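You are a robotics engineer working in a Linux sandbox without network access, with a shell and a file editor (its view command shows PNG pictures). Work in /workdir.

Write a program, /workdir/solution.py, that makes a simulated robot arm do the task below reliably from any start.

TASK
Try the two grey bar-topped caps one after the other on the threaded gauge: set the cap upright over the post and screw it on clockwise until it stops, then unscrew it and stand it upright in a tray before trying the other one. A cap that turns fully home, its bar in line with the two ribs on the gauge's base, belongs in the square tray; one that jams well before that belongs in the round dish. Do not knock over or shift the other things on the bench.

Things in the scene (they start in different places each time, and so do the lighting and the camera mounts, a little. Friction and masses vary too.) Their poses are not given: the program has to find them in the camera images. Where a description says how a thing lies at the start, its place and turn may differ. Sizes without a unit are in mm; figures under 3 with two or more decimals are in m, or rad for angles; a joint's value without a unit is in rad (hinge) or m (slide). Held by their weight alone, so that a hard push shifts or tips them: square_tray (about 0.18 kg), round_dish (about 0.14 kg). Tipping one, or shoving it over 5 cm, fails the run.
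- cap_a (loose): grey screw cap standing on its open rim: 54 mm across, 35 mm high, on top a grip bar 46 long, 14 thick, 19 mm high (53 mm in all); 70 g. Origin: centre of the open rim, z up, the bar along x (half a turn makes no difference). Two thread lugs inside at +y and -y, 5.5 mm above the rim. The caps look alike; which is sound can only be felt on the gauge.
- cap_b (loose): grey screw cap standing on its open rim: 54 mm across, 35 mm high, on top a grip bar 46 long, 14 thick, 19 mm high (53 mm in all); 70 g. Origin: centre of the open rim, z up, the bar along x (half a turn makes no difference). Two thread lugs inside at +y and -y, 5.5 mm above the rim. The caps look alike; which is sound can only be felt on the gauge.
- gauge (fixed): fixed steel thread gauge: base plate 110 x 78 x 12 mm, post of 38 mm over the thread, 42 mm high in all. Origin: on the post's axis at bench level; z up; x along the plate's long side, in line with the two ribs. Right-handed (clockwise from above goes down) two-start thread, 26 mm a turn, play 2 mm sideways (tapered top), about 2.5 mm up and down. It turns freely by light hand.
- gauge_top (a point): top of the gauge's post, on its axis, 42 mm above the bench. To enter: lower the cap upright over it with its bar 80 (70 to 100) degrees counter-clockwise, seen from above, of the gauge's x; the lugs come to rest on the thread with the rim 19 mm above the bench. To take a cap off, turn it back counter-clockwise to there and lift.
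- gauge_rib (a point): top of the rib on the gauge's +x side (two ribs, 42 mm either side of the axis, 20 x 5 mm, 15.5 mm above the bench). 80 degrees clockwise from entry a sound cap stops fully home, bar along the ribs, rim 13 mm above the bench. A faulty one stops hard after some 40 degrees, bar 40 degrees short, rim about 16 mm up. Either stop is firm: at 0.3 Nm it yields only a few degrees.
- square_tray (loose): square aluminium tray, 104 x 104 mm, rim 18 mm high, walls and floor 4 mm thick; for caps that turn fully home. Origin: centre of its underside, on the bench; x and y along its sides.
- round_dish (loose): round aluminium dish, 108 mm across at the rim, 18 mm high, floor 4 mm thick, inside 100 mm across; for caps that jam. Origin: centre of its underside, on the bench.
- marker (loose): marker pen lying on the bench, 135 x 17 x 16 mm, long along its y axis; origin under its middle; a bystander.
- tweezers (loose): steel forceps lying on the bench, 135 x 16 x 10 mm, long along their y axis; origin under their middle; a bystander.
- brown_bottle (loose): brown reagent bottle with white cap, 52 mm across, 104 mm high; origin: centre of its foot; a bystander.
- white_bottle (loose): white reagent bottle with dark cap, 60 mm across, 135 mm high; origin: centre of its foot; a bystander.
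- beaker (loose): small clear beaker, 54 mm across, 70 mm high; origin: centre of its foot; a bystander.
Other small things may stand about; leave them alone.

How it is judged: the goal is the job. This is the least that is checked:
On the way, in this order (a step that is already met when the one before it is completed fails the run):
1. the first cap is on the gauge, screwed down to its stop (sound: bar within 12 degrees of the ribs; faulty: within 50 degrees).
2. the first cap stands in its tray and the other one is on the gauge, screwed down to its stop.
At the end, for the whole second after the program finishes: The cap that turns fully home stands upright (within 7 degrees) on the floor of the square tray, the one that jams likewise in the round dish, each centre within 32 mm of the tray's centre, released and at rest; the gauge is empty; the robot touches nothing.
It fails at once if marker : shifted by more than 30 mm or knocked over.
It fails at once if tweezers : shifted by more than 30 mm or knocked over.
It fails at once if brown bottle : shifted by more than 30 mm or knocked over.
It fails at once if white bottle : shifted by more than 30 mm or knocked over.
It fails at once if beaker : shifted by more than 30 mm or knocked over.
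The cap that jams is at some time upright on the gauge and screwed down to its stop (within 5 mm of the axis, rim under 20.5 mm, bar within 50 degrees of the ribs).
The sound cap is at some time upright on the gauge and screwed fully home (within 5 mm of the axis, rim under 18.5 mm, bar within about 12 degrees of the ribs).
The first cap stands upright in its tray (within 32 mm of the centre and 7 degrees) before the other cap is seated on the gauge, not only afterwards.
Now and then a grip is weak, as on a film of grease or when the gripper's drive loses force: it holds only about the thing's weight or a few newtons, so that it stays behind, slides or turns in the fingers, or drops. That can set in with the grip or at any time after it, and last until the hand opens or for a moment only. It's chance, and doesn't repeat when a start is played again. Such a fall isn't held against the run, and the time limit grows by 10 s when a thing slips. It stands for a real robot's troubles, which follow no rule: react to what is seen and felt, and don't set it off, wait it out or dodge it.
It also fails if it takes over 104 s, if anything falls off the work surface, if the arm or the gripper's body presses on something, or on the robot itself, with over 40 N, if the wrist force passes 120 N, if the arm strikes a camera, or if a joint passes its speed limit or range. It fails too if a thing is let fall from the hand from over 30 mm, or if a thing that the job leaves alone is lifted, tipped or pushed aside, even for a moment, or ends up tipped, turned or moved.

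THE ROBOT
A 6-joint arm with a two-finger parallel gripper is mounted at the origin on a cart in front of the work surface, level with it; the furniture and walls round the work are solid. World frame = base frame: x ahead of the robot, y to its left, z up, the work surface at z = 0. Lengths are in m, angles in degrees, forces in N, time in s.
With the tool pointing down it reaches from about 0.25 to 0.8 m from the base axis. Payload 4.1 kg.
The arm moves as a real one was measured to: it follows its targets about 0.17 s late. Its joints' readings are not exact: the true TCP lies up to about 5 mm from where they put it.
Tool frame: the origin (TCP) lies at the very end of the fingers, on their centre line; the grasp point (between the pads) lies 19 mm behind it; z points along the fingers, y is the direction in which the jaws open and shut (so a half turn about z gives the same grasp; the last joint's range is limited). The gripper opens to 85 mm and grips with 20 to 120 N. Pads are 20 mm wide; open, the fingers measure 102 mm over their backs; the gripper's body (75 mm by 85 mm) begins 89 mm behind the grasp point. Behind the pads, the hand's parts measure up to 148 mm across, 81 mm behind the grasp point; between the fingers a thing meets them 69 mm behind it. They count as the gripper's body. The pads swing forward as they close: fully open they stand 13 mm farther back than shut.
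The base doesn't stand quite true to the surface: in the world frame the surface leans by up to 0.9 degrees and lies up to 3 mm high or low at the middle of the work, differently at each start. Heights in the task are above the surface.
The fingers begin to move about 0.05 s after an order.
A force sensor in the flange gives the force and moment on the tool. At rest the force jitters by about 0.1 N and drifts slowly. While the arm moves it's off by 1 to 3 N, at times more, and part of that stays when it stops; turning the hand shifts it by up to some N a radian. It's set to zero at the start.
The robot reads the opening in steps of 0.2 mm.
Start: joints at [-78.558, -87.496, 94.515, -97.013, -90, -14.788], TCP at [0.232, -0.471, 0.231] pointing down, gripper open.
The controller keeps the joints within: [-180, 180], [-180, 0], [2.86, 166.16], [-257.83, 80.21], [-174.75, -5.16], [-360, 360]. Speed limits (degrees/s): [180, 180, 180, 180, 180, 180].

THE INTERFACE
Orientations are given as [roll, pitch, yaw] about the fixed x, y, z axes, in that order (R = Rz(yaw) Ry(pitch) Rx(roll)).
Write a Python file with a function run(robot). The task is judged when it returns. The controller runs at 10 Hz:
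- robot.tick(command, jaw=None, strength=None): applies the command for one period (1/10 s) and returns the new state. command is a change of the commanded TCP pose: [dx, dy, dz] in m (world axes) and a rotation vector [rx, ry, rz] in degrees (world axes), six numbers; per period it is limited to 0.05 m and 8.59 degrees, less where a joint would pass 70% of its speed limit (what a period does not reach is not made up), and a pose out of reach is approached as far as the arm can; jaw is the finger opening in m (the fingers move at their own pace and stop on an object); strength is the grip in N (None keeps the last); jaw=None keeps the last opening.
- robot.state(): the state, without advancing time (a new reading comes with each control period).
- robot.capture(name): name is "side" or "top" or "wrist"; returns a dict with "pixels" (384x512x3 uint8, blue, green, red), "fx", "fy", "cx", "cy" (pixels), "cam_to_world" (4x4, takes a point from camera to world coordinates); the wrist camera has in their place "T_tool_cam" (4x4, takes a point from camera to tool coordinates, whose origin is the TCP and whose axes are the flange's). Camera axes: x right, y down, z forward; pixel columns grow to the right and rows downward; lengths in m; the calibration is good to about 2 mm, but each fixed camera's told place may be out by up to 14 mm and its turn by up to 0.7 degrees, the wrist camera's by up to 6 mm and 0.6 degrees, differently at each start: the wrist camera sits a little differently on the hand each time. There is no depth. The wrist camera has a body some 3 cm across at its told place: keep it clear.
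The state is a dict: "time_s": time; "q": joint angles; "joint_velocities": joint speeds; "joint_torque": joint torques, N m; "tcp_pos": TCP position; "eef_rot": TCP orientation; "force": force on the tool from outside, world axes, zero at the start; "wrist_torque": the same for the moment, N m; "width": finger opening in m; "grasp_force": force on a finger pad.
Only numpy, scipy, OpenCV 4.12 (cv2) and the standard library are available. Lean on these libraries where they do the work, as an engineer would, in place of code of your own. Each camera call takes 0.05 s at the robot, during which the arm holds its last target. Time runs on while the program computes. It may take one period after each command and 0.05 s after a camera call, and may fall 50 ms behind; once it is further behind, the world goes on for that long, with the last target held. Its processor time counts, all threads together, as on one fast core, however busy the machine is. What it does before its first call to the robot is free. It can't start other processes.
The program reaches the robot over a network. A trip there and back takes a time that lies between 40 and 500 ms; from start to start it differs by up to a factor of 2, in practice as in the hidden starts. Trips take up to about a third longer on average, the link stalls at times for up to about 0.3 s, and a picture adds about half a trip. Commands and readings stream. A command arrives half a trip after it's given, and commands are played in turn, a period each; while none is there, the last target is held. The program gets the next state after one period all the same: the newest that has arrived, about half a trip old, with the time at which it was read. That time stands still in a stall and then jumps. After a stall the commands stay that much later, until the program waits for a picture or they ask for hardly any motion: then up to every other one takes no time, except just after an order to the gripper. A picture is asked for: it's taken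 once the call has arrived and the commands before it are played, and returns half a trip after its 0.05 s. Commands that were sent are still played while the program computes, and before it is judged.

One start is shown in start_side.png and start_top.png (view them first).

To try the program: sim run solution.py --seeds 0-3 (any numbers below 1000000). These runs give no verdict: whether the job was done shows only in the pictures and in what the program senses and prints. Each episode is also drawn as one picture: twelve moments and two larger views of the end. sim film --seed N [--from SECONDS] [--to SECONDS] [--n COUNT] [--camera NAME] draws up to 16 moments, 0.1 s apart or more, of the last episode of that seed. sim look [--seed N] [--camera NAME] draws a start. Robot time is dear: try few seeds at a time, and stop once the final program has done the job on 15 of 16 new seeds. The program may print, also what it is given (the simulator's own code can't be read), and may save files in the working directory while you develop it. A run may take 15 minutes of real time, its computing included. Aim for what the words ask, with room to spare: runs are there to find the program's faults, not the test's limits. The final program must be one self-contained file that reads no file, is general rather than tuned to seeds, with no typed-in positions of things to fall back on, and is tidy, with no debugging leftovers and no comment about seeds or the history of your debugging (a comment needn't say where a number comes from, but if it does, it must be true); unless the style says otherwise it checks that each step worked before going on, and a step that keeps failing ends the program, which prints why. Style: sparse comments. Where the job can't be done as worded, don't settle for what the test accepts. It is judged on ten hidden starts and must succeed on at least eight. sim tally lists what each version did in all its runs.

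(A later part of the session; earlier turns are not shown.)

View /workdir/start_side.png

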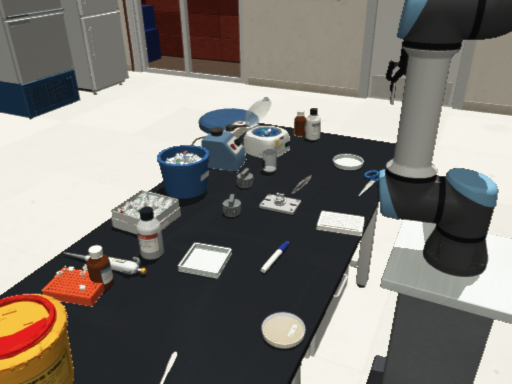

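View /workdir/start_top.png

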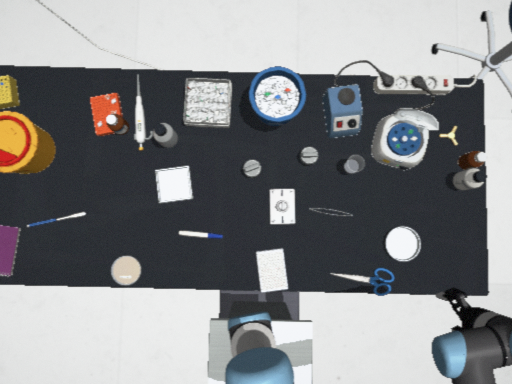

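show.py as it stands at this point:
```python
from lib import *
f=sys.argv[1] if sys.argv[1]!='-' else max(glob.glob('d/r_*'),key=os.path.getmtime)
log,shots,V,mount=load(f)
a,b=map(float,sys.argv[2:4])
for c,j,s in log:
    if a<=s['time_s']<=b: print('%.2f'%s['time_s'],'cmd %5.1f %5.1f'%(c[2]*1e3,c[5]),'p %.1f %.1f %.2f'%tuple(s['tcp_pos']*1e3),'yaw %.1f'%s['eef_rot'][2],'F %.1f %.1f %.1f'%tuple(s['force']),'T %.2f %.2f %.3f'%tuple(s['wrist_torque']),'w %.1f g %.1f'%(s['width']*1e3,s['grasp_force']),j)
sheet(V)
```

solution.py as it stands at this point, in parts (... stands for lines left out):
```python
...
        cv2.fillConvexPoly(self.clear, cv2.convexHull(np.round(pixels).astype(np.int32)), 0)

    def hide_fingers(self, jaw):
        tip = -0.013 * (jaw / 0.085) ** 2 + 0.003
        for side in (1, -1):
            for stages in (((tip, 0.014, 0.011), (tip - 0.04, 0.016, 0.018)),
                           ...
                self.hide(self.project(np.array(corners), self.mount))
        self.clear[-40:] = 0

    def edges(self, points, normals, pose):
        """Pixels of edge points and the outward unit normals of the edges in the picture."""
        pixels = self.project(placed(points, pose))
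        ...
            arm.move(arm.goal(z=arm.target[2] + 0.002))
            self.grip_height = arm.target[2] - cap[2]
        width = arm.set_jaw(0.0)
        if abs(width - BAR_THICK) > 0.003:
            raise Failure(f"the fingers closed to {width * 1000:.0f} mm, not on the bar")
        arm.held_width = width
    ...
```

```bash
cd /workdir; python3 - <<'E'
s=open('vis.py').read()
a=s.index("        tip = -0.013 *");b=s.index("    def edges(")
s=s[:a]+'''        tip = 0.002 - 0.013 * (jaw / JAW_WIDE) ** 2
        for side in (1, -1):
            corners = [[x, side * (jaw / 2 + y), z] for z, thick in ((tip, 0.009), (tip - 0.045, 0.016))
                       for x in (0.013, -0.013) for y in (-0.004, thick)]
            self.hide(self.project(np.array(corners), self.mount))
        self.clear[int(self.project(np.array([0.013, 0, tip - 0.042]), self.mount)[1]):] = 0

'''+s[b:]
open('vis.py','w').write(s)
s=open('rest.py').read()
s=s.replace("if abs(width - BAR_THICK) > 0.003:","if not 0.5 * BAR_THICK < width < BAR_THICK + 0.002:")
open('rest.py','w').write(s)
E
cat vis.py rest.py > solution.py; cat solution.py rec.txt > dev.py
cat > touch.txt <<'E'
_pick=Job.pick
def pick(self,cap):
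    arm=self.arm
    arm.move(arm.goal(cap,cap[2]+.042,self.grip_yaw(cap)),speed=.06,jaw=.03); arm.settle()
    t=arm.slide(cap[2]+.022,.005,3); print('DBG touch top',t,arm.target[2]-cap[2])
    arm.move(arm.goal(z=arm.target[2]+.01))
    _pick(self,cap); arm.slide(cap[2]+.09,.1,20); arm.look()
Job.pick=pick
E
cat solution.py touch.txt rec.txt > dev2.py; sim run dev2.py --seeds 0;python3 show.py - 13 50
```

View /workdir/m.png

```text
seed 0: ran (72.37 s, 0.21 s of it while the program computed)
  peaks (forces smoothed over 0.04 s; joint_speed as a share of its limit): {'wrist_N': 22.29, 'joint_speed': 0.45}
  printed:
    DBG gauge [  0.5081   0.0656   0.0053 -15.4934] 0.9945652173913043 [-0.007  -0.0056  0.0053  0.    ]
    DBG inspect [  0.565    0.2304   0.0053 123.    ] 0.973891 0.6907593003681635
    DBG inspect2 [  0.5646   0.2313   0.0103 123.    ] 0.9819819819819819 0.6986923063014577
    DBG touch top True 0.03219781174814673
    DBG carry 0.09831566443700372 [0.5363 0.1485]
    DBG enter True -0.0033258778746579273
    stop felt -7 degrees short of the ribs, at 0.18 Nm
    DBG carry 0.0949897865623458 [0.4765 0.2275]
    DBG tray [  0.4422   0.3884   0.0078 -80.9756] [-0.0028 -0.001   0.0025  0.8943] 1.0
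    DBG set_down True 0.000977048805461296
    DBG placed [ 0.     0.001  0.    72.   ] 69.50505177015123 0.5624286405535522
    sound 42.6
    DBG inspect [ 0.557  -0.0636  0.0053 48.    ] 0.9686928 0.5907904177829851
    DBG inspect2 [ 0.5572 -0.0621  0.0077 48.    ] 0.9655172413793104 0.5686457648253608
    DBG touch top True 0.03185650844142617
    DBG carry 0.09831566443700372 [0.5326 0.0017]
    DBG enter True 0.00352959555921932
    stop felt 34 degrees short of the ribs, at 0.45 Nm
    DBG carry 0.10184525999622304 [ 0.5023 -0.0697]
    DBG tray [ 0.5    -0.2036  0.0051 37.9206] [ 0.0035  0.0014 -0.0002 -7.0794] 1.0
    DBG set_down True -0.0015800477763764156
    DBG placed [ 0.    -0.001  0.    72.   ] 69.50505139387835 0.5370601354666714
    faulty 71.0083
    d/r_81059443.pkl
seed 0 drawn, picture: /workdir/pics/film_8_0.png
1 run
13.05 cmd  -1.8   0.0 p 564.7 231.1 62.96 yaw -57.0 F -1.2 0.1 0.2 T 0.02 0.03 0.009 w 30.0 g 0.0 0.03
13.15 cmd   0.0   0.0 p 564.7 231.2 58.23 yaw -57.0 F -0.9 0.2 -0.2 T 0.03 0.03 0.003 w 30.0 g 0.0 None
13.26 cmd   0.0   0.0 p 564.6 231.3 54.59 yaw -57.0 F -1.6 -0.0 -0.4 T 0.01 0.05 0.001 w 30.0 g 0.0 None
13.36 cmd   0.0   0.0 p 564.5 231.3 53.00 yaw -57.0 F -2.0 0.2 0.1 T 0.01 0.05 0.005 w 30.0 g 0.0 None
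13.46 cmd   0.0   0.0 p 564.6 231.3 52.48 yaw -57.0 F -2.3 0.5 0.1 T 0.02 0.05 0.016 w 30.0 g 0.0 None
13.56 cmd  -0.5   0.0 p 564.6 231.3 52.33 yaw -57.0 F -2.3 0.3 0.4 T 0.02 0.05 0.007 w 30.0 g 0.0 None
13.66 cmd  -0.5   0.0 p 564.6 231.3 52.28 yaw -57.0 F -1.9 0.2 0.3 T 0.02 0.06 0.016 w 30.0 g 0.0 None
13.76 cmd  -0.5   0.0 p 564.6 231.3 52.13 yaw -57.0 F -2.0 0.4 0.1 T 0.02 0.05 0.009 w 30.0 g 0.0 None
13.86 cmd  -0.5   0.0 p 564.6 231.3 51.76 yaw -57.0 F -2.1 0.2 0.3 T 0.03 0.05 0.011 w 30.0 g 0.0 None
13.97 cmd  -0.5   0.0 p 564.6 231.3 51.27 yaw -57.0 F -2.4 0.5 0.6 T 0.03 0.06 0.008 w 30.0 g 0.0 None
14.04 cmd  -0.5   0.0 p 564.6 231.3 50.90 yaw -57.0 F -2.0 0.9 0.3 T 0.03 0.06 0.018 w 30.0 g 0.0 None
14.15 cmd  -0.5   0.0 p 564.6 231.3 50.39 yaw -57.0 F -2.0 1.0 0.3 T 0.03 0.05 0.014 w 30.0 g 0.0 None
14.25 cmd  -0.5   0.0 p 564.6 231.3 49.90 yaw -57.0 F -1.9 0.6 0.5 T 0.03 0.05 0.008 w 30.0 g 0.0 None
14.36 cmd  -0.5   0.0 p 564.6 231.3 49.38 yaw -57.0 F -1.9 0.3 0.1 T 0.02 0.05 0.004 w 30.0 g 0.0 None
14.45 cmd  -0.5   0.0 p 564.6 231.3 48.93 yaw -57.0 F -1.9 0.1 0.3 T 0.02 0.04 0.005 w 30.0 g 0.0 None
14.56 cmd  -0.5   0.0 p 564.6 231.3 48.40 yaw -57.0 F -1.8 -0.1 0.4 T 0.01 0.06 0.005 w 30.0 g 0.0 None
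14.66 cmd  -0.5   0.0 p 564.6 231.3 47.90 yaw -57.0 F -1.9 0.1 -0.1 T 0.02 0.04 0.004 w 30.0 g 0.0 None
14.76 cmd  -0.5   0.0 p 564.6 231.3 47.44 yaw -57.0 F -1.5 0.2 -0.2 T 0.02 0.04 0.008 w 30.0 g 0.0 None
14.84 cmd  -0.5   0.0 p 564.6 231.3 47.02 yaw -57.0 F -1.7 0.0 -0.0 T 0.02 0.04 -0.000 w 30.0 g 0.0 None
14.95 cmd  -0.5   0.0 p 564.6 231.3 46.49 yaw -57.0 F -1.5 0.2 -0.2 T 0.01 0.03 0.010 w 30.0 g 0.0 None
15.06 cmd  -0.5   0.0 p 564.6 231.3 45.95 yaw -57.0 F -1.6 0.6 0.1 T 0.01 0.04 0.011 w 30.0 g 0.0 None
15.16 cmd  -0.5   0.0 p 564.6 231.3 45.47 yaw -57.0 F -1.9 0.1 0.1 T 0.01 0.05 0.004 w 30.0 g 0.0 None
15.24 cmd  -0.5   0.0 p 564.6 231.3 45.07 yaw -57.0 F -1.4 0.3 0.3 T 0.01 0.03 0.003 w 30.0 g 0.0 None
15.35 cmd  -0.5   0.0 p 564.6 231.3 44.55 yaw -57.0 F -1.6 -0.2 0.3 T 0.00 0.04 -0.007 w 30.0 g 0.0 None
15.46 cmd  -0.5   0.0 p 564.6 231.3 44.02 yaw -57.0 F -1.5 0.2 0.4 T 0.01 0.05 -0.002 w 30.0 g 0.0 None
15.56 cmd  -0.5   0.0 p 564.6 231.3 43.52 yaw -57.0 F -1.8 -0.5 0.1 T 0.01 0.03 0.003 w 30.0 g 0.0 None
15.65 cmd  -0.5   0.0 p 564.6 231.3 43.08 yaw -57.0 F -1.0 -0.2 -0.1 T 0.02 0.04 0.010 w 30.0 g 0.0 None
15.74 cmd  -0.5   0.0 p 564.6 231.3 42.63 yaw -57.0 F -0.9 0.3 0.1 T 0.02 0.02 0.012 w 30.0 g 0.0 None
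15.86 cmd  -0.5   0.0 p 564.8 231.4 42.30 yaw -57.0 F -2.6 0.5 5.2 T 0.13 0.32 0.025 w 30.0 g 2.6 None
15.95 cmd   1.9   0.0 p 564.9 231.4 42.19 yaw -57.0 F -5.0 0.3 10.8 T -0.02 1.06 0.034 w 30.0 g 5.4 None
16.06 cmd   6.7   0.0 p 565.1 231.5 42.09 yaw -57.0 F -5.7 -0.5 15.1 T -0.12 1.30 0.029 w 30.0 g 7.6 None
16.14 cmd   3.3   0.0 p 565.0 231.5 42.20 yaw -57.0 F -3.3 0.4 8.5 T 0.04 0.52 0.030 w 30.0 g 4.3 None
16.26 cmd  15.2   0.0 p 564.5 231.3 44.09 yaw -57.0 F -1.6 0.3 -0.5 T 0.02 0.06 0.009 w 30.0 g 0.0 0.038
16.35 cmd   7.6   0.0 p 564.6 231.3 47.96 yaw -57.0 F -2.0 -0.0 -0.3 T 0.01 0.06 0.005 w 30.0 g 0.0 0.038
16.40 cmd   0.0   0.0 p 564.5 231.3 50.51 yaw -57.0 F -2.2 -0.2 -1.6 T 0.01 0.05 0.004 w 34.7 g 0.0 None
16.56 cmd   0.0   0.0 p 564.7 231.3 65.55 yaw -57.0 F -1.8 0.0 -0.4 T 0.02 0.04 0.005 w 38.0 g 0.0 None
16.64 cmd   0.0   0.0 p 564.8 231.4 71.36 yaw -57.0 F -1.9 0.9 -0.0 T 0.03 0.05 0.016 w 38.0 g 0.0 None
16.76 cmd   0.0   0.0 p 564.7 231.3 74.33 yaw -57.0 F -1.7 0.8 -0.8 T 0.04 0.04 0.012 w 38.0 g 0.0 None
16.83 cmd  -3.7   0.0 p 564.7 231.3 74.89 yaw -57.0 F -1.5 0.5 -1.1 T 0.02 0.04 0.007 w 38.0 g 0.0 None
16.96 cmd  -3.7   0.0 p 564.6 231.3 75.20 yaw -57.0 F -1.4 0.1 -1.0 T 0.01 0.03 0.004 w 38.0 g 0.0 None
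17.04 cmd  -3.7   0.0 p 564.6 231.3 75.04 yaw -57.0 F -1.6 0.0 -0.1 T 0.02 0.04 0.009 w 38.0 g 0.0 None
17.13 cmd  -3.7   0.0 p 564.7 231.3 73.39 yaw -57.0 F -1.5 0.3 0.4 T 0.02 0.04 0.011 w 38.0 g 0.0 None
17.26 cmd  -3.7   0.0 p 564.6 231.3 69.45 yaw -57.0 F -1.5 0.0 -0.1 T 0.01 0.04 0.002 w 38.0 g 0.0 None
17.36 cmd  -3.7   0.0 p 564.6 231.3 65.88 yaw -57.0 F -1.8 -0.2 -0.0 T 0.01 0.03 0.012 w 38.0 g 0.0 None
17.46 cmd  -3.7   0.0 p 564.6 231.3 62.19 yaw -57.0 F -1.9 -0.2 -0.2 T -0.00 0.05 0.013 w 38.0 g 0.0 None
17.56 cmd   0.0   0.0 p 564.6 231.3 58.49 yaw -57.0 F -2.0 0.2 -0.9 T 0.01 0.06 0.003 w 38.0 g 0.0 None
17.65 cmd   0.0   0.0 p 564.6 231.3 55.09 yaw -57.0 F -1.7 0.1 -0.7 T 0.01 0.05 0.001 w 38.0 g 0.0 None
17.75 cmd   0.0   0.0 p 564.6 231.3 51.66 yaw -57.0 F -2.0 0.8 -0.2 T 0.04 0.04 0.011 w 38.0 g 0.0 None
17.85 cmd   0.0   0.0 p 564.5 231.3 49.99 yaw -57.0 F -1.7 1.1 -0.4 T 0.04 0.04 0.012 w 38.0 g 0.0 None
17.96 cmd   0.0   0.0 p 564.6 231.3 49.45 yaw -57.0 F -1.3 0.5 -0.0 T 0.03 0.03 0.011 w 38.0 g 0.0 None
18.06 cmd   0.0   0.0 p 564.6 231.3 49.32 yaw -57.0 F -1.2 0.5 0.1 T 0.04 0.02 0.004 w 38.0 g 0.0 0.0
18.16 cmd   0.0   0.0 p 564.6 231.3 49.27 yaw -57.0 F -1.2 0.6 0.4 T 0.04 0.03 0.011 w 38.0 g 0.0 0.0
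18.25 cmd   0.0   0.0 p 564.6 231.3 49.26 yaw -57.0 F -1.4 0.5 0.4 T 0.03 0.02 0.016 w 31.9 g 0.0 0.0
18.36 cmd   0.0   0.0 p 564.6 231.3 49.27 yaw -57.0 F -1.3 0.7 0.3 T 0.03 0.02 0.013 w 15.9 g 0.0 0.0
18.38 cmd   0.0   0.0 p 564.6 231.3 49.26 yaw -57.0 F -2.5 -0.2 4.6 T -0.03 0.04 0.002 w 13.3 g 6.4 0.0
18.56 cmd   0.0   0.0 p 564.8 231.3 49.57 yaw -57.0 F -1.4 0.1 3.0 T -0.01 -0.02 -0.010 w 9.8 g 51.4 0.0
18.66 cmd   0.0   0.0 p 564.7 231.3 49.46 yaw -57.0 F -1.2 0.2 0.1 T -0.01 0.05 0.014 w 13.7 g 4.9 0.0
18.75 cmd   0.0   0.0 p 564.6 231.3 49.33 yaw -57.0 F -1.4 0.2 0.9 T -0.01 0.04 0.006 w 13.3 g 8.3 0.0
18.83 cmd   0.0   0.0 p 564.6 231.3 49.34 yaw -57.0 F -1.7 0.3 1.2 T -0.01 0.06 0.001 w 13.1 g 10.8 0.0
18.95 cmd   0.0   0.0 p 564.7 231.3 49.35 yaw -57.0 F -1.5 0.3 1.0 T -0.01 0.06 -0.002 w 13.1 g 10.8 0.0
19.05 cmd   8.5   0.0 p 564.6 231.3 49.35 yaw -57.0 F -1.2 0.1 1.1 T -0.01 0.06 0.004 w 13.1 g 10.8 None
19.15 cmd   8.5   0.0 p 564.6 231.3 49.34 yaw -57.0 F -1.2 0.3 1.0 T -0.00 0.05 0.007 w 13.1 g 10.8 None
19.25 cmd   8.5   0.0 p 564.5 231.3 49.90 yaw -57.0 F -1.4 0.5 -1.3 T 0.02 0.03 0.008 w 13.1 g 10.8 None
19.36 cmd   8.5   0.0 p 564.4 231.3 55.06 yaw -57.0 F -2.3 -0.5 -2.8 T 0.01 0.06 0.000 w 13.1 g 10.8 None
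19.46 cmd   8.5   0.0 p 564.6 231.3 62.49 yaw -57.0 F -1.6 0.6 -1.2 T 0.02 0.03 0.006 w 13.1 g 10.8 None
19.56 cmd   8.5   0.0 p 564.6 231.3 70.68 yaw -57.0 F -0.7 0.4 -1.2 T 0.03 0.01 0.007 w 13.1 g 10.8 None
19.64 cmd   0.0   0.0 p 564.6 231.3 77.68 yaw -57.0 F -1.8 1.0 -1.0 T 0.03 0.04 -0.009 w 13.1 g 10.8 None
19.74 cmd   0.0   0.0 p 564.6 231.3 86.14 yaw -57.0 F -2.0 0.3 -1.3 T 0.02 0.04 0.013 w 13.1 g 10.8 None
19.85 cmd   0.0   0.0 p 564.7 231.3 94.72 yaw -57.0 F -1.9 0.1 -1.0 T 0.02 0.04 0.011 w 13.1 g 10.8 None
19.96 cmd   0.0   0.0 p 564.7 231.3 98.68 yaw -57.0 F -1.6 0.4 -0.5 T 0.03 0.05 0.006 w 13.1 g 10.8 None
20.05 cmd   0.0   0.0 p 564.6 231.3 99.71 yaw -57.0 F -1.7 0.6 -1.3 T 0.03 0.03 0.011 w 13.1 g 10.8 None
20.15 cmd   0.0   0.0 p 564.6 231.3 100.05 yaw -57.0 F -1.1 0.5 -1.0 T 0.04 0.03 0.019 w 13.1 g 10.8 None
20.26 cmd   0.0   0.0 p 564.6 231.3 100.16 yaw -57.0 F -1.3 0.9 -1.2 T 0.03 0.03 0.014 w 13.1 g 10.8 None
20.66 cmd  -0.2   7.0 p 564.6 231.3 100.21 yaw -57.0 F -1.5 0.7 -1.4 T 0.04 0.04 0.014 w 13.1 g 10.8 None
20.75 cmd  -0.2   7.0 p 564.6 231.2 100.20 yaw -56.9 F -1.3 1.0 -1.1 T 0.11 0.01 0.010 w 13.1 g 10.8 None
20.85 cmd  -0.2   7.0 p 563.4 228.0 100.08 yaw -54.4 F -1.6 0.8 -0.4 T 0.11 0.02 0.006 w 13.1 g 10.8 None
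20.97 cmd  -0.2   7.0 p 560.6 219.6 99.91 yaw -48.0 F -2.7 0.3 -1.3 T 0.06 0.09 0.022 w 13.1 g 10.8 None
21.06 cmd  -0.2   7.0 p 557.9 211.7 99.76 yaw -42.0 F -4.4 -0.0 -0.9 T 0.03 0.14 0.027 w 13.1 g 10.8 None
21.14 cmd  -0.2   7.0 p 555.4 204.2 99.60 yaw -36.3 F -5.0 1.2 -0.6 T 0.03 0.15 0.027 w 13.1 g 10.8 None
21.25 cmd  -0.2   7.0 p 552.0 194.3 99.37 yaw -28.8 F -5.6 -0.2 -0.6 T 0.01 0.21 0.035 w 13.1 g 10.8 None
21.33 cmd  -0.2   7.0 p 549.4 186.6 99.18 yaw -22.9 F -6.5 -0.8 -0.6 T -0.01 0.24 0.047 w 13.1 g 10.8 None
21.45 cmd  -0.1   7.0 p 545.8 175.9 98.94 yaw -14.7 F -9.0 -1.6 -0.9 T -0.02 0.31 0.070 w 13.1 g 10.8 None
21.55 cmd  -0.1   7.0 p 542.6 166.7 98.72 yaw -7.7 F -10.4 -1.7 -0.7 T -0.07 0.30 0.069 w 13.1 g 10.8 None
21.66 cmd   0.0   7.0 p 539.2 156.7 98.53 yaw -0.1 F -10.8 -2.5 -1.5 T -0.09 0.35 0.093 w 13.1 g 10.8 None
21.75 cmd   0.0   7.0 p 536.3 148.3 98.39 yaw 6.3 F -11.0 -2.9 -0.8 T -0.13 0.36 0.098 w 13.1 g 10.8 None
21.86 cmd   0.0   7.0 p 532.9 138.3 98.33 yaw 14.0 F -11.6 -6.7 -0.4 T -0.20 0.40 0.112 w 13.1 g 10.8 None
21.96 cmd   0.0   7.0 p 529.8 129.1 98.30 yaw 21.0 F -12.2 -6.0 -1.1 T -0.22 0.41 0.135 w 13.1 g 10.8 None
22.06 cmd   0.0   7.0 p 526.7 119.9 98.30 yaw 28.0 F -12.6 -8.5 -0.6 T -0.28 0.41 0.129 w 13.1 g 10.8 None
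22.13 cmd   0.0   7.0 p 524.3 113.0 98.30 yaw 33.3 F -12.8 -9.6 -1.1 T -0.32 0.42 0.148 w 13.1 g 10.8 None
22.15 cmd   0.0   7.0 p 523.8 111.4 98.29 yaw 34.5 F -12.8 -9.1 -1.2 T -0.31 0.42 0.145 w 13.1 g 10.8 None
22.36 cmd   0.0   4.7 p 517.3 92.4 98.29 yaw 49.0 F -13.1 -11.6 -0.6 T -0.49 0.45 0.179 w 13.1 g 10.8 None
22.46 cmd   0.0   2.3 p 515.4 86.8 98.34 yaw 53.1 F -12.3 -12.7 -0.6 T -0.47 0.40 0.183 w 13.1 g 10.8 None
22.56 cmd   0.0   0.0 p 513.8 82.5 98.26 yaw 56.6 F -11.8 -13.8 -0.9 T -0.42 0.36 0.171 w 13.1 g 10.8 None
22.66 cmd   0.0   0.0 p 511.6 76.1 98.27 yaw 61.5 F -12.2 -14.6 -0.5 T -0.50 0.38 0.188 w 13.1 g 10.8 None
22.76 cmd   0.0   0.0 p 509.8 70.5 98.29 yaw 65.7 F -12.1 -14.9 0.1 T -0.54 0.39 0.194 w 13.1 g 10.8 None
22.86 cmd   0.0   0.0 p 508.6 67.3 98.28 yaw 68.1 F -10.8 -15.2 -1.0 T -0.55 0.37 0.187 w 13.1 g 10.8 None
22.93 cmd   0.0   0.0 p 508.3 66.3 98.27 yaw 68.9 F -11.4 -15.2 -1.0 T -0.53 0.37 0.194 w 13.1 g 10.8 None
23.32 cmd  -1.8   0.0 p 508.0 65.6 98.27 yaw 69.5 F -11.3 -16.0 -0.8 T -0.54 0.37 0.188 w 13.1 g 10.8 None
23.42 cmd  -1.8   0.0 p 508.0 65.6 98.25 yaw 69.5 F -11.3 -16.0 -0.7 T -0.54 0.36 0.186 w 13.1 g 10.8 None
23.52 cmd  -1.8   0.0 p 508.1 65.6 97.75 yaw 69.5 F -11.3 -15.6 -0.5 T -0.54 0.36 0.190 w 13.1 g 10.8 None
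23.63 cmd  -1.8   0.0 p 508.0 65.6 96.12 yaw 69.5 F -11.1 -16.5 -0.7 T -0.55 0.36 0.195 w 13.1 g 10.8 None
23.73 cmd  -1.8   0.0 p 508.0 65.6 94.44 yaw 69.5 F -11.3 -16.5 -0.5 T -0.56 0.37 0.195 w 13.1 g 10.8 None
23.81 cmd  -1.8   0.0 p 508.0 65.6 93.13 yaw 69.5 F -11.0 -16.0 -0.6 T -0.53 0.36 0.193 w 13.1 g 10.8 None
23.93 cmd  -1.8   0.0 p 508.0 65.6 90.88 yaw 69.5 F -10.8 -15.8 -0.9 T -0.52 0.36 0.179 w 13.1 g 10.8 None
24.03 cmd  -1.8   0.0 p 508.0 65.6 89.09 yaw 69.5 F -11.0 -16.3 -1.0 T -0.53 0.34 0.194 w 13.1 g 10.8 None
24.06 cmd  -1.8   0.0 p 508.0 65.6 88.64 yaw 69.5 F -11.0 -16.2 -1.3 T -0.55 0.36 0.194 w 13.1 g 10.8 None
24.06 cmd  -1.8   0.0 p 508.0 65.6 88.64 yaw 69.5 F -11.0 -16.2 -1.3 T -0.55 0.36 0.194 w 13.1 g 10.8 None
24.33 cmd  -2.6   0.0 p 508.0 65.6 84.40 yaw 69.5 F -10.8 -16.7 -0.3 T -0.55 0.36 0.196 w 13.1 g 10.8 None
24.43 cmd  -2.6   0.0 p 508.0 65.6 83.98 yaw 69.5 F -10.7 -16.7 0.0 T -0.55 0.36 0.198 w 13.1 g 10.8 None
24.50 cmd  -2.6   0.0 p 508.0 65.6 83.49 yaw 69.5 F -11.4 -16.4 -0.3 T -0.54 0.37 0.195 w 13.1 g 10.8 None
24.63 cmd  -2.6   0.0 p 508.1 65.6 81.61 yaw 69.5 F -11.4 -15.6 -0.4 T -0.52 0.37 0.191 w 13.1 g 10.8 None
24.73 cmd  -2.6   0.0 p 508.1 65.6 79.56 yaw 69.5 F -12.2 -16.1 -0.2 T -0.54 0.39 0.197 w 13.1 g 10.8 None
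24.82 cmd  -0.5   0.0 p 508.0 65.6 77.57 yaw 69.5 F -11.5 -15.9 -0.6 T -0.54 0.37 0.193 w 13.1 g 10.8 None
24.93 cmd  -0.5   0.0 p 508.0 65.6 74.64 yaw 69.5 F -11.3 -15.6 -0.6 T -0.54 0.36 0.193 w 13.1 g 10.8 None
25.02 cmd  -0.5   0.0 p 508.0 65.6 72.30 yaw 69.5 F -10.7 -16.4 -0.9 T -0.56 0.36 0.197 w 13.1 g 10.8 None
25.13 cmd  -0.5   0.0 p 508.0 65.6 69.56 yaw 69.5 F -10.9 -16.0 -0.9 T -0.54 0.36 0.195 w 13.1 g 10.8 None
25.21 cmd  -0.5   0.0 p 508.0 65.6 68.19 yaw 69.5 F -11.3 -15.9 -0.5 T -0.53 0.37 0.192 w 13.1 g 10.8 None
25.33 cmd  -0.5   0.0 p 508.0 65.6 67.02 yaw 69.5 F -11.4 -15.8 -0.7 T -0.53 0.37 0.193 w 13.1 g 10.8 None
25.43 cmd  -0.5   0.0 p 508.0 65.6 66.43 yaw 69.5 F -11.1 -15.9 0.4 T -0.54 0.37 0.191 w 13.1 g 10.8 None
25.53 cmd  -0.5   0.0 p 508.1 65.6 66.01 yaw 69.5 F -11.6 -16.0 1.8 T -0.52 0.43 0.190 w 13.1 g 11.0 None
25.63 cmd  -0.5   0.0 p 508.1 65.6 65.54 yaw 69.5 F -11.4 -16.2 1.7 T -0.52 0.43 0.190 w 13.1 g 11.1 None
25.73 cmd  -0.5   0.0 p 508.1 65.6 65.07 yaw 69.5 F -11.4 -16.1 2.2 T -0.52 0.43 0.190 w 13.1 g 11.2 None
25.78 cmd  -0.5   0.0 p 508.1 65.6 64.84 yaw 69.5 F -11.2 -15.8 2.1 T -0.51 0.43 0.189 w 13.1 g 11.3 None
25.78 cmd  -0.5   0.0 p 508.1 65.6 64.84 yaw 69.5 F -11.2 -15.8 2.1 T -0.51 0.43 0.189 w 13.1 g 11.3 None
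26.01 cmd  -0.5   0.0 p 508.1 65.6 63.75 yaw 69.5 F -11.4 -16.2 2.1 T -0.52 0.42 0.183 w 13.1 g 11.5 None
26.13 cmd  -0.5   0.0 p 508.1 65.6 63.17 yaw 69.5 F -11.4 -16.2 1.7 T -0.52 0.42 0.190 w 13.1 g 11.7 None
26.23 cmd  -0.5   0.0 p 508.1 65.6 62.69 yaw 69.5 F -11.4 -16.4 1.6 T -0.52 0.43 0.194 w 13.1 g 11.8 None
< truncated lines 157-243 >
....0 p 508.0 65.6 59.09 yaw 44.2 F -12.5 -11.3 -1.6 T -0.40 0.41 0.160 w 13.3 g 10.8 None
35.02 cmd   0.4   5.0 p 508.0 65.6 59.42 yaw 48.8 F -12.7 -12.3 -1.7 T -0.42 0.43 0.168 w 13.3 g 10.8 None
35.12 cmd   0.1   2.0 p 508.0 65.6 59.75 yaw 53.4 F -12.1 -13.8 -1.4 T -0.45 0.41 0.184 w 13.3 g 10.8 None
35.23 cmd   0.0   0.0 p 508.0 65.6 60.18 yaw 59.2 F -11.5 -14.5 -0.6 T -0.50 0.38 0.184 w 13.3 g 10.8 None
35.33 cmd   0.0   0.0 p 508.0 65.6 60.50 yaw 63.7 F -11.8 -15.3 -0.8 T -0.51 0.38 0.197 w 13.3 g 10.8 None
35.43 cmd   0.0   0.0 p 508.0 65.6 60.78 yaw 67.3 F -11.4 -16.3 -1.4 T -0.55 0.36 0.200 w 13.3 g 10.8 None
35.52 cmd   0.0   0.0 p 508.0 65.6 60.87 yaw 68.7 F -11.2 -16.4 -0.8 T -0.56 0.36 0.205 w 13.3 g 10.8 None
35.62 cmd   1.5   0.0 p 508.0 65.6 60.90 yaw 69.2 F -11.0 -16.4 -0.9 T -0.55 0.37 0.210 w 13.3 g 10.8 None
35.73 cmd   1.5   0.0 p 508.0 65.6 60.90 yaw 69.4 F -10.8 -16.0 -1.1 T -0.54 0.36 0.195 w 13.3 g 10.8 None
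35.83 cmd   1.5   0.0 p 508.0 65.6 61.00 yaw 69.5 F -11.5 -16.1 -1.2 T -0.54 0.38 0.195 w 13.3 g 10.8 None
35.93 cmd   1.5   0.0 p 508.0 65.6 61.77 yaw 69.5 F -11.6 -16.3 -1.0 T -0.55 0.38 0.193 w 13.3 g 10.8 None
36.03 cmd   4.7   0.0 p 508.0 65.6 63.04 yaw 69.5 F -11.1 -16.2 -0.4 T -0.54 0.37 0.196 w 13.3 g 10.8 None
36.12 cmd   4.7   0.0 p 508.0 65.6 64.34 yaw 69.5 F -10.9 -16.2 -0.8 T -0.53 0.36 0.191 w 13.3 g 10.8 None
36.23 cmd   4.7   0.0 p 508.0 65.6 65.94 yaw 69.5 F -10.5 -15.7 -1.6 T -0.53 0.33 0.188 w 13.3 g 10.8 None
36.31 cmd   4.7   0.0 p 508.0 65.6 68.32 yaw 69.5 F -11.3 -16.0 -1.6 T -0.53 0.36 0.192 w 13.3 g 10.8 None
36.43 cmd   4.7   0.0 p 508.0 65.6 73.40 yaw 69.5 F -11.5 -16.1 -1.6 T -0.54 0.38 0.193 w 13.3 g 10.8 None
36.52 cmd   4.7   0.0 p 508.0 65.6 77.55 yaw 69.5 F -10.6 -16.3 -1.2 T -0.54 0.37 0.191 w 13.3 g 10.8 None
36.62 cmd   0.0   0.0 p 508.0 65.6 81.78 yaw 69.5 F -11.7 -15.5 -1.1 T -0.53 0.38 0.197 w 13.3 g 10.8 None
36.73 cmd   0.0   0.0 p 508.1 65.6 86.83 yaw 69.5 F -11.3 -16.3 -1.7 T -0.55 0.37 0.207 w 13.3 g 10.8 None
36.83 cmd   0.0   0.0 p 507.9 67.0 91.61 yaw 69.5 F -10.5 -17.9 -0.2 T -0.81 0.29 0.187 w 13.3 g 10.8 None
36.93 cmd   0.0   0.0 p 505.7 79.0 93.87 yaw 69.5 F -10.9 -16.1 -1.2 T -0.67 0.34 0.203 w 13.3 g 10.8 None
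37.02 cmd   0.0   0.0 p 502.4 96.7 94.58 yaw 69.5 F -10.3 -16.8 -1.0 T -0.61 0.36 0.193 w 13.3 g 10.8 None
37.12 cmd   0.0   0.0 p 498.2 118.5 94.85 yaw 69.5 F -11.2 -17.3 -0.1 T -0.58 0.36 0.202 w 13.3 g 10.8 None
37.24 cmd   0.0   0.0 p 493.1 145.1 94.94 yaw 69.5 F -11.9 -17.1 -0.8 T -0.57 0.36 0.199 w 13.3 g 10.8 None
37.33 cmd   0.0   0.0 p 489.4 164.3 94.96 yaw 69.5 F -10.1 -16.5 -0.8 T -0.56 0.35 0.186 w 13.3 g 10.8 None
37.43 cmd   0.0   0.0 p 484.5 189.3 94.93 yaw 69.5 F -10.9 -16.5 -1.0 T -0.54 0.37 0.198 w 13.3 g 10.8 None
37.53 cmd   0.0   0.0 p 480.0 212.4 94.98 yaw 69.5 F -10.9 -16.9 -1.5 T -0.54 0.35 0.197 w 13.3 g 10.8 None
37.62 cmd   0.0   0.0 p 475.9 233.6 94.99 yaw 69.5 F -11.8 -17.0 -1.4 T -0.56 0.36 0.201 w 13.3 g 10.8 None
37.73 cmd   0.0   0.0 p 471.0 258.6 95.00 yaw 69.5 F -10.7 -16.7 -0.1 T -0.56 0.36 0.193 w 13.3 g 10.8 None
37.83 cmd   0.0   0.0 p 466.6 281.7 95.02 yaw 69.5 F -11.2 -16.3 -0.5 T -0.55 0.35 0.189 w 13.3 g 10.8 None
37.93 cmd   0.0   0.0 p 462.0 304.8 95.03 yaw 69.5 F -11.6 -16.5 -0.4 T -0.53 0.36 0.198 w 13.3 g 10.8 None
38.03 cmd   0.0   0.0 p 457.5 327.9 95.04 yaw 69.5 F -11.9 -15.9 -0.9 T -0.54 0.37 0.184 w 13.3 g 10.8 None
38.13 cmd   0.0   0.0 p 453.1 350.6 95.05 yaw 69.5 F -12.0 -16.0 -0.7 T -0.45 0.37 0.201 w 13.3 g 10.8 None
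38.21 cmd   0.0   0.0 p 450.1 365.2 95.03 yaw 69.5 F -10.5 -16.1 -0.5 T -0.42 0.36 0.197 w 13.3 g 10.8 None
38.33 cmd   0.0   0.0 p 446.7 381.6 94.97 yaw 69.5 F -10.7 -15.3 -0.6 T -0.39 0.38 0.191 w 13.3 g 10.8 None
38.43 cmd   0.0   0.0 p 445.5 386.9 94.92 yaw 69.5 F -10.8 -16.8 -0.6 T -0.49 0.36 0.201 w 13.3 g 10.8 None
38.53 cmd   0.0   0.0 p 445.1 388.6 94.90 yaw 69.5 F -11.0 -16.0 -0.6 T -0.51 0.36 0.199 w 13.3 g 10.8 None
38.94 cmd   0.0   0.0 p 445.0 389.4 94.93 yaw 69.5 F -10.7 -16.1 -1.4 T -0.53 0.35 0.191 w 13.3 g 10.8 None
39.03 cmd   0.0   0.0 p 444.9 389.4 94.93 yaw 69.5 F -10.8 -16.4 -1.2 T -0.53 0.33 0.189 w 13.3 g 10.8 None
39.12 cmd  -8.5   0.0 p 444.3 389.2 94.92 yaw 69.5 F -11.2 -15.6 -1.0 T -0.52 0.37 0.193 w 13.3 g 10.8 None
39.24 cmd  -8.5   0.0 p 443.1 388.7 94.90 yaw 69.5 F -11.3 -16.0 -0.5 T -0.54 0.38 0.183 w 13.3 g 10.8 None
39.33 cmd  -8.5   0.0 p 442.6 388.6 92.79 yaw 69.5 F -11.4 -15.1 0.2 T -0.52 0.38 0.184 w 13.3 g 10.8 None
39.42 cmd  -3.4   0.0 p 442.4 388.5 87.32 yaw 69.5 F -11.3 -16.7 0.1 T -0.54 0.37 0.198 w 13.3 g 10.8 None
39.54 cmd  -3.4   0.0 p 442.3 388.4 78.24 yaw 69.5 F -11.0 -16.2 -0.4 T -0.53 0.35 0.188 w 13.3 g 10.8 None
39.64 cmd  -3.4   0.0 p 442.1 388.4 71.39 yaw 69.5 F -10.8 -15.4 -0.5 T -0.52 0.37 0.192 w 13.3 g 10.8 None
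39.74 cmd  -3.4   0.0 p 442.2 388.4 66.82 yaw 69.5 F -10.8 -16.2 -0.4 T -0.52 0.35 0.192 w 13.3 g 10.8 None
39.84 cmd  -3.4   0.0 p 442.1 388.4 62.99 yaw 69.5 F -11.3 -15.5 -0.4 T -0.51 0.37 0.192 w 13.3 g 10.8 None
39.95 cmd  -0.8   0.0 p 442.1 388.4 59.19 yaw 69.5 F -11.0 -15.8 -0.6 T -0.52 0.36 0.181 w 13.3 g 10.8 None
40.04 cmd  -0.8   0.0 p 442.2 388.4 56.05 yaw 69.5 F -11.3 -15.7 -0.8 T -0.52 0.36 0.189 w 13.3 g 10.8 None
40.15 cmd  -0.8   0.0 p 442.1 388.4 53.26 yaw 69.5 F -11.5 -16.0 -0.8 T -0.53 0.38 0.198 w 13.3 g 10.8 None
40.24 cmd  -0.8   0.0 p 442.1 388.4 51.98 yaw 69.5 F -11.1 -16.3 -0.3 T -0.54 0.35 0.199 w 13.3 g 10.8 None
40.33 cmd  -0.8   0.0 p 442.1 388.4 51.08 yaw 69.5 F -10.9 -16.1 -0.7 T -0.53 0.37 0.187 w 13.3 g 10.8 None
40.43 cmd  -0.8   0.0 p 442.1 388.4 50.25 yaw 69.5 F -11.4 -15.8 0.0 T -0.52 0.37 0.191 w 13.3 g 10.8 None
40.54 cmd  -0.8   0.0 p 442.1 388.4 49.40 yaw 69.5 F -11.2 -15.9 -0.1 T -0.51 0.37 0.196 w 13.3 g 10.8 None
40.64 cmd  -0.8   0.0 p 442.1 388.4 48.64 yaw 69.5 F -11.1 -15.6 0.6 T -0.54 0.39 0.189 w 13.3 g 10.8 None
40.73 cmd  -0.8   0.0 p 442.3 388.5 48.23 yaw 69.5 F -12.9 -16.2 7.2 T -0.67 0.83 0.179 w 13.3 g 14.3 None
40.83 cmd   2.9   0.0 p 442.6 388.8 48.07 yaw 69.5 F -15.2 -16.0 15.2 T -0.64 1.47 0.189 w 13.3 g 19.4 None
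40.93 cmd   0.0   0.0 p 442.8 389.1 47.88 yaw 69.5 F -17.2 -15.2 22.8 T -0.31 2.03 0.193 w 13.9 g 14.7 None
41.04 cmd   0.0   0.0 p 442.7 389.1 48.09 yaw 69.5 F -13.5 -14.0 9.7 T -0.07 0.89 0.178 w 13.9 g 7.1 None
41.14 cmd   0.0   0.0 p 442.4 388.6 48.27 yaw 69.5 F -11.1 -15.6 1.6 T -0.47 0.27 0.197 w 13.9 g 2.8 None
41.24 cmd   0.0   0.0 p 442.3 388.4 48.36 yaw 69.5 F -10.7 -15.6 0.2 T -0.51 0.28 0.190 w 13.5 g 7.0 0.038
41.34 cmd   0.0   0.0 p 442.2 388.4 48.41 yaw 69.5 F -10.8 -15.7 -0.3 T -0.51 0.30 0.193 w 13.3 g 10.9 0.038
41.44 cmd   0.0   0.0 p 442.2 388.4 48.43 yaw 69.5 F -10.9 -15.6 -0.0 T -0.53 0.36 0.189 w 26.7 g 0.0 0.038
41.53 cmd   0.0   0.0 p 442.2 388.4 48.44 yaw 69.5 F -10.9 -16.0 -0.1 T -0.51 0.36 0.187 w 37.8 g 0.0 0.038
41.62 cmd  26.7   0.0 p 442.2 388.4 48.44 yaw 69.5 F -10.9 -15.7 -0.2 T -0.51 0.35 0.187 w 38.0 g 0.0 None
41.74 cmd  26.7   0.0 p 442.1 388.4 48.50 yaw 69.5 F -10.7 -15.8 -0.9 T -0.51 0.35 0.182 w 38.0 g 0.0 None
41.84 cmd  17.8   0.0 p 441.9 388.2 56.12 yaw 69.5 F -11.9 -16.8 -2.4 T -0.56 0.37 0.185 w 38.0 g 0.0 None
41.94 cmd   8.9   0.0 p 442.3 388.5 75.92 yaw 69.5 F -11.0 -16.8 -0.7 T -0.54 0.36 0.195 w 38.0 g 0.0 None
42.02 cmd   0.0   0.0 p 442.7 388.7 92.78 yaw 69.5 F -10.6 -15.5 -1.3 T -0.52 0.35 0.189 w 38.0 g 0.0 None
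42.15 cmd   0.0   0.0 p 442.7 388.7 116.01 yaw 69.5 F -10.8 -15.9 0.4 T -0.54 0.35 0.197 w 38.0 g 0.0 None
42.24 cmd   0.0   0.0 p 442.6 388.6 124.05 yaw 69.5 F -10.5 -16.1 0.1 T -0.54 0.36 0.193 w 38.0 g 0.0 None
42.33 cmd   0.0   0.0 p 442.4 388.5 126.84 yaw 69.5 F -11.1 -16.7 0.0 T -0.55 0.38 0.198 w 38.0 g 0.0 None
42.70 cmd  18.3   0.0 p 442.2 388.4 128.42 yaw 69.5 F -10.9 -16.2 -0.3 T -0.54 0.36 0.186 w 38.0 g 0.0 0.038
42.79 cmd  12.2   1.2 p 442.1 388.3 128.82 yaw 69.5 F -10.9 -16.1 -1.8 T -0.52 0.36 0.190 w 38.0 g 0.0 0.038
42.90 cmd   6.1   2.4 p 442.2 387.9 137.43 yaw 69.6 F -11.3 -14.6 -1.7 T -0.43 0.38 0.193 w 38.0 g 0.0 0.038
43.00 cmd   0.0   3.5 p 443.7 383.2 149.53 yaw 70.2 F -11.4 -14.7 0.4 T -0.37 0.41 0.184 w 38.0 g 0.0 0.038
43.10 cmd   0.0   3.5 p 446.9 371.3 158.78 yaw 71.7 F -11.0 -15.5 0.2 T -0.40 0.39 0.189 w 38.0 g 0.0 0.038
43.18 cmd   0.0   3.5 p 450.8 356.1 162.67 yaw 73.6 F -11.3 -14.3 -0.0 T -0.40 0.39 0.185 w 38.0 g 0.0 0.038
43.29 cmd   0.0   3.5 p 457.7 329.6 164.45 yaw 76.9 F -10.8 -18.1 0.4 T -0.52 0.35 0.189 w 38.0 g 0.0 0.038
43.40 cmd   0.0   3.5 p 465.3 300.0 164.94 yaw 80.5 F -9.3 -17.8 -0.2 T -0.57 0.32 0.202 w 38.0 g 0.0 0.038
43.49 cmd   0.0   3.5 p 471.9 274.4 165.05 yaw 83.7 F -9.1 -17.4 -0.0 T -0.58 0.30 0.199 w 38.0 g 0.0 0.038
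43.60 cmd   0.0   3.5 p 479.6 243.8 165.08 yaw 87.5 F -8.8 -18.3 -0.8 T -0.61 0.30 0.211 w 38.0 g 0.0 0.038
43.70 cmd   0.0   3.5 p 486.8 215.4 165.06 yaw 91.0 F -7.8 -18.6 -0.2 T -0.61 0.26 0.206 w 38.0 g 0.0 0.038
43.79 cmd   0.0   3.5 p 493.4 189.5 165.05 yaw 94.3 F -8.1 -19.2 0.6 T -0.64 0.26 0.206 w 38.0 g 0.0 0.038
43.88 cmd   0.0   3.5 p 499.4 165.9 165.10 yaw 97.2 F -6.5 -20.2 0.0 T -0.65 0.22 0.201 w 38.0 g 0.0 0.038
43.99 cmd   0.0   3.5 p 507.7 132.8 165.04 yaw 101.3 F -7.1 -20.9 0.5 T -0.67 0.22 0.196 w 38.0 g 0.0 0.038
44.10 cmd   0.0   3.5 p 515.3 102.6 165.03 yaw 105.1 F -5.4 -22.1 0.6 T -0.93 0.12 0.211 w 38.0 g 0.0 0.038
44.18 cmd   0.0   3.5 p 520.1 83.1 165.02 yaw 107.5 F -5.1 -19.1 -0.1 T -0.61 0.20 0.199 w 38.0 g 0.0 0.038
44.29 cmd   0.0   3.5 p 527.1 55.8 165.00 yaw 110.9 F -5.2 -19.3 -0.7 T -0.63 0.18 0.187 w 38.0 g 0.0 0.038
44.39 cmd   0.0   2.4 p 534.0 28.5 165.06 yaw 114.3 F -5.2 -20.1 -0.7 T -0.68 0.14 0.198 w 38.0 g 0.0 0.038
44.50 cmd   0.0   1.2 p 541.8 -1.9 165.09 yaw 118.1 F -3.4 -20.0 -0.2 T -0.68 0.11 0.187 w 38.0 g 0.0 0.038
44.60 cmd   0.0   0.0 p 548.3 -28.2 165.06 yaw 121.3 F -2.3 -21.8 0.2 T -0.77 0.07 0.190 w 38.0 g 0.0 None
44.70 cmd   0.0   0.0 p 553.0 -48.1 164.98 yaw 123.8 F -2.4 -21.3 -0.6 T -0.81 0.06 0.183 w 38.0 g 0.0 None
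44.80 cmd   0.0   0.0 p 555.6 -59.6 164.98 yaw 125.2 F -2.4 -21.6 -0.2 T -0.83 0.05 0.190 w 38.0 g 0.0 None
44.90 cmd   0.0   0.0 p 556.6 -63.8 164.95 yaw 125.7 F -2.2 -20.6 0.0 T -0.73 0.04 0.174 w 38.0 g 0.0 None
45.27 cmd  -6.3  -7.1 p 557.0 -65.6 165.00 yaw 126.0 F -2.3 -21.2 -0.7 T -0.71 0.06 0.198 w 38.0 g 0.0 None
45.35 cmd  -6.3  -7.1 p 557.0 -65.6 164.96 yaw 125.9 F -2.5 -21.1 -0.2 T -0.70 0.08 0.194 w 38.0 g 0.0 None
45.47 cmd  -6.3  -7.1 p 557.1 -65.5 162.28 yaw 122.8 F -3.4 -21.3 -0.3 T -0.71 0.09 0.196 w 38.0 g 0.0 None
45.56 cmd  -6.3  -7.1 p 557.1 -65.4 158.40 yaw 118.5 F -4.4 -21.7 0.6 T -0.71 0.14 0.199 w 38.0 g 0.0 None
45.67 cmd  -6.3  -7.1 p 557.1 -65.2 151.95 yaw 111.3 F -5.0 -20.5 0.3 T -0.70 0.16 0.193 w 38.0 g 0.0 None
45.78 cmd  -6.3  -7.1 p 557.0 -65.0 145.38 yaw 104.1 F -6.7 -20.3 -0.1 T -0.68 0.21 0.203 w 38.0 g 0.0 None
45.88 cmd  -6.3  -7.1 p 557.1 -64.9 140.43 yaw 98.5 F -7.5 -20.2 0.4 T -0.67 0.23 0.198 w 38.0 g 0.0 None
45.95 cmd  -6.3  -7.1 p 557.1 -64.8 136.09 yaw 93.6 F -7.9 -19.9 -0.4 T -0.66 0.26 0.199 w 38.0 g 0.0 None
46.05 cmd  -6.3  -7.1 p 557.1 -64.6 129.98 yaw 86.8 F -8.8 -19.4 -0.2 T -0.63 0.30 0.202 w 38.0 g 0.0 None
46.17 cmd  -6.3  -7.1 p 557.1 -64.4 122.14 yaw 78.0 F -10.3 -17.7 0.6 T -0.58 0.36 0.207 w 38.0 g 0.0 None
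46.27 cmd  -4.2  -4.7 p 557.1 -64.2 115.80 yaw 70.9 F -10.1 -16.9 -0.1 T -0.56 0.35 0.190 w 38.0 g 0.0 None
46.37 cmd  -2.1  -2.4 p 557.1 -64.0 110.01 yaw 64.5 F -11.9 -15.0 -0.5 T -0.51 0.39 0.183 w 38.0 g 0.0 None
46.47 cmd   0.0   0.0 p 557.0 -63.8 104.02 yaw 57.8 F -11.0 -13.6 -0.8 T -0.48 0.41 0.180 w 38.0 g 0.0 None
46.57 cmd   0.0   0.0 p 557.0 -63.7 99.46 yaw 52.7 F -11.9 -12.6 0.5 T -0.43 0.38 0.174 w 38.0 g 0.0 None
46.67 cmd   0.0   0.0 p 557.0 -63.6 96.61 yaw 49.6 F -12.8 -12.4 -0.5 T -0.45 0.42 0.180 w 38.0 g 0.0 None
46.76 cmd   0.0   0.0 p 557.0 -63.6 95.80 yaw 48.6 F -12.8 -12.3 0.2 T -0.43 0.41 0.174 w 38.0 g 0.0 None
47.14 cmd  -5.7   0.0 p 557.0 -63.6 95.32 yaw 48.0 F -12.4 -12.0 0.3 T -0.41 0.41 0.168 w 38.0 g 0.0 0.03
47.24 cmd  -5.7   0.0 p 557.0 -63.6 95.25 yaw 48.0 F -12.4 -12.0 0.4 T -0.41 0.42 0.172 w 36.7 g 0.0 0.03
47.34 cmd  -5.7   0.0 p 557.1 -63.6 93.09 yaw 48.0 F -12.6 -12.5 0.8 T -0.42 0.43 0.176 w 30.0 g 0.0 0.03
47.45 cmd  -5.7   0.0 p 557.1 -63.4 88.16 yaw 48.0 F -12.4 -12.4 0.3 T -0.42 0.41 0.162 w 30.0 g 0.0 0.03
47.54 cmd  -5.7   0.0 p 557.1 -63.2 83.50 yaw 48.0 F -12.5 -12.4 -0.3 T -0.42 0.41 0.171 w 30.0 g 0.0 0.03
47.64 cmd  -5.7   0.0 p 557.1 -63.1 78.03 yaw 48.0 F -12.3 -12.7 0.2 T -0.42 0.42 0.177 w 30.0 g 0.0 0.03
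47.74 cmd  -5.7   0.0 p 557.2 -62.9 72.40 yaw 48.0 F -12.9 -12.1 0.5 T -0.40 0.43 0.174 w 30.0 g 0.0 0.03
47.84 cmd  -3.8   0.0 p 557.2 -62.7 66.70 yaw 48.0 F -12.4 -11.8 0.5 T -0.41 0.42 0.167 w 30.0 g 0.0 0.03
47.94 cmd  -1.9   0.0 p 557.2 -62.5 61.03 yaw 48.0 F -11.8 -12.4 0.1 T -0.41 0.40 0.172 w 30.0 g 0.0 0.03
48.02 cmd   0.0   0.0 p 557.2 -62.4 56.73 yaw 48.0 F -12.0 -12.2 0.6 T -0.42 0.40 0.173 w 30.0 g 0.0 None
48.14 cmd   0.0   0.0 p 557.2 -62.2 52.38 yaw 48.0 F -13.4 -12.5 -0.1 T -0.42 0.44 0.178 w 30.0 g 0.0 None
48.23 cmd   0.0   0.0 p 557.2 -62.1 50.63 yaw 48.0 F -13.2 -12.7 0.1 T -0.42 0.44 0.169 w 30.0 g 0.0 None
48.34 cmd   0.0   0.0 p 557.2 -62.1 49.93 yaw 48.0 F -12.7 -12.5 0.2 T -0.42 0.43 0.171 w 30.0 g 0.0 None
48.42 cmd  -0.5   0.0 p 557.2 -62.1 49.78 yaw 48.0 F -13.0 -12.2 0.4 T -0.42 0.43 0.169 w 30.0 g 0.0 None
48.54 cmd  -0.5   0.0 p 557.2 -62.1 49.70 yaw 48.0 F -12.8 -12.5 0.5 T -0.43 0.42 0.171 w 30.0 g 0.0 None
48.64 cmd  -0.5   0.0 p 557.2 -62.1 49.51 yaw 48.0 F -12.6 -12.4 0.2 T -0.41 0.42 0.174 w 30.0 g 0.0 None
48.74 cmd  -0.5   0.0 p 557.2 -62.1 49.13 yaw 48.0 F -12.4 -12.1 0.5 T -0.40 0.42 0.170 w 30.0 g 0.0 None
48.84 cmd  -0.5   0.0 p 557.2 -62.1 48.67 yaw 48.0 F -12.3 -11.9 0.9 T -0.41 0.41 0.160 w 30.0 g 0.0 None
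48.94 cmd  -0.5   0.0 p 557.2 -62.1 48.17 yaw 48.0 F -12.4 -12.2 0.2 T -0.41 0.42 0.172 w 30.0 g 0.0 None
49.04 cmd  -0.5   0.0 p 557.2 -62.1 47.68 yaw 48.0 F -12.4 -12.1 0.7 T -0.39 0.42 0.169 w 30.0 g 0.0 None
49.14 cmd  -0.5   0.0 p 557.2 -62.1 47.18 yaw 48.0 F -13.3 -11.9 0.6 T -0.40 0.44 0.172 w 30.0 g 0.0 None
49.23 cmd  -0.5   0.0 p 557.2 -62.1 46.72 yaw 48.0 F -12.8 -11.9 0.7 T -0.38 0.43 0.173 w 30.0 g 0.0 None
49.34 cmd  -0.5   0.0 p 557.2 -62.1 46.16 yaw 48.0 F -12.7 -12.1 0.7 T -0.40 0.42 0.168 w 30.0 g 0.0 None
49.43 cmd  -0.5   0.0 p 557.2 -62.1 45.72 yaw 48.0 F -12.8 -12.4 0.4 T -0.41 0.42 0.172 w 30.0 g 0.0 None
49.54 cmd  -0.5   0.0 p 557.2 -62.1 45.17 yaw 48.0 F -12.6 -12.2 0.2 T -0.41 0.42 0.171 w 30.0 g 0.0 None
49.63 cmd  -0.5   0.0 p 557.2 -62.1 44.72 yaw 48.0 F -12.4 -12.5 -0.1 T -0.42 0.41 0.176 w 30.0 g 0.0 None
49.74 cmd  -0.5   0.0 p 557.2 -62.1 44.19 yaw 48.0 F -12.4 -12.3 0.1 T -0.41 0.43 0.170 w 30.0 g 0.0 None
49.84 cmd  -0.5   0.0 p 557.2 -62.1 43.68 yaw 48.0 F -12.5 -12.5 0.1 T -0.42 0.42 0.173 w 30.0 g 0.0 None
49.94 cmd  -0.5   0.0 p 557.2 -62.1 43.19 yaw 48.0 F -12.4 -12.8 0.3 T -0.43 0.42 0.173 w 30.0 g 0.0 None
```

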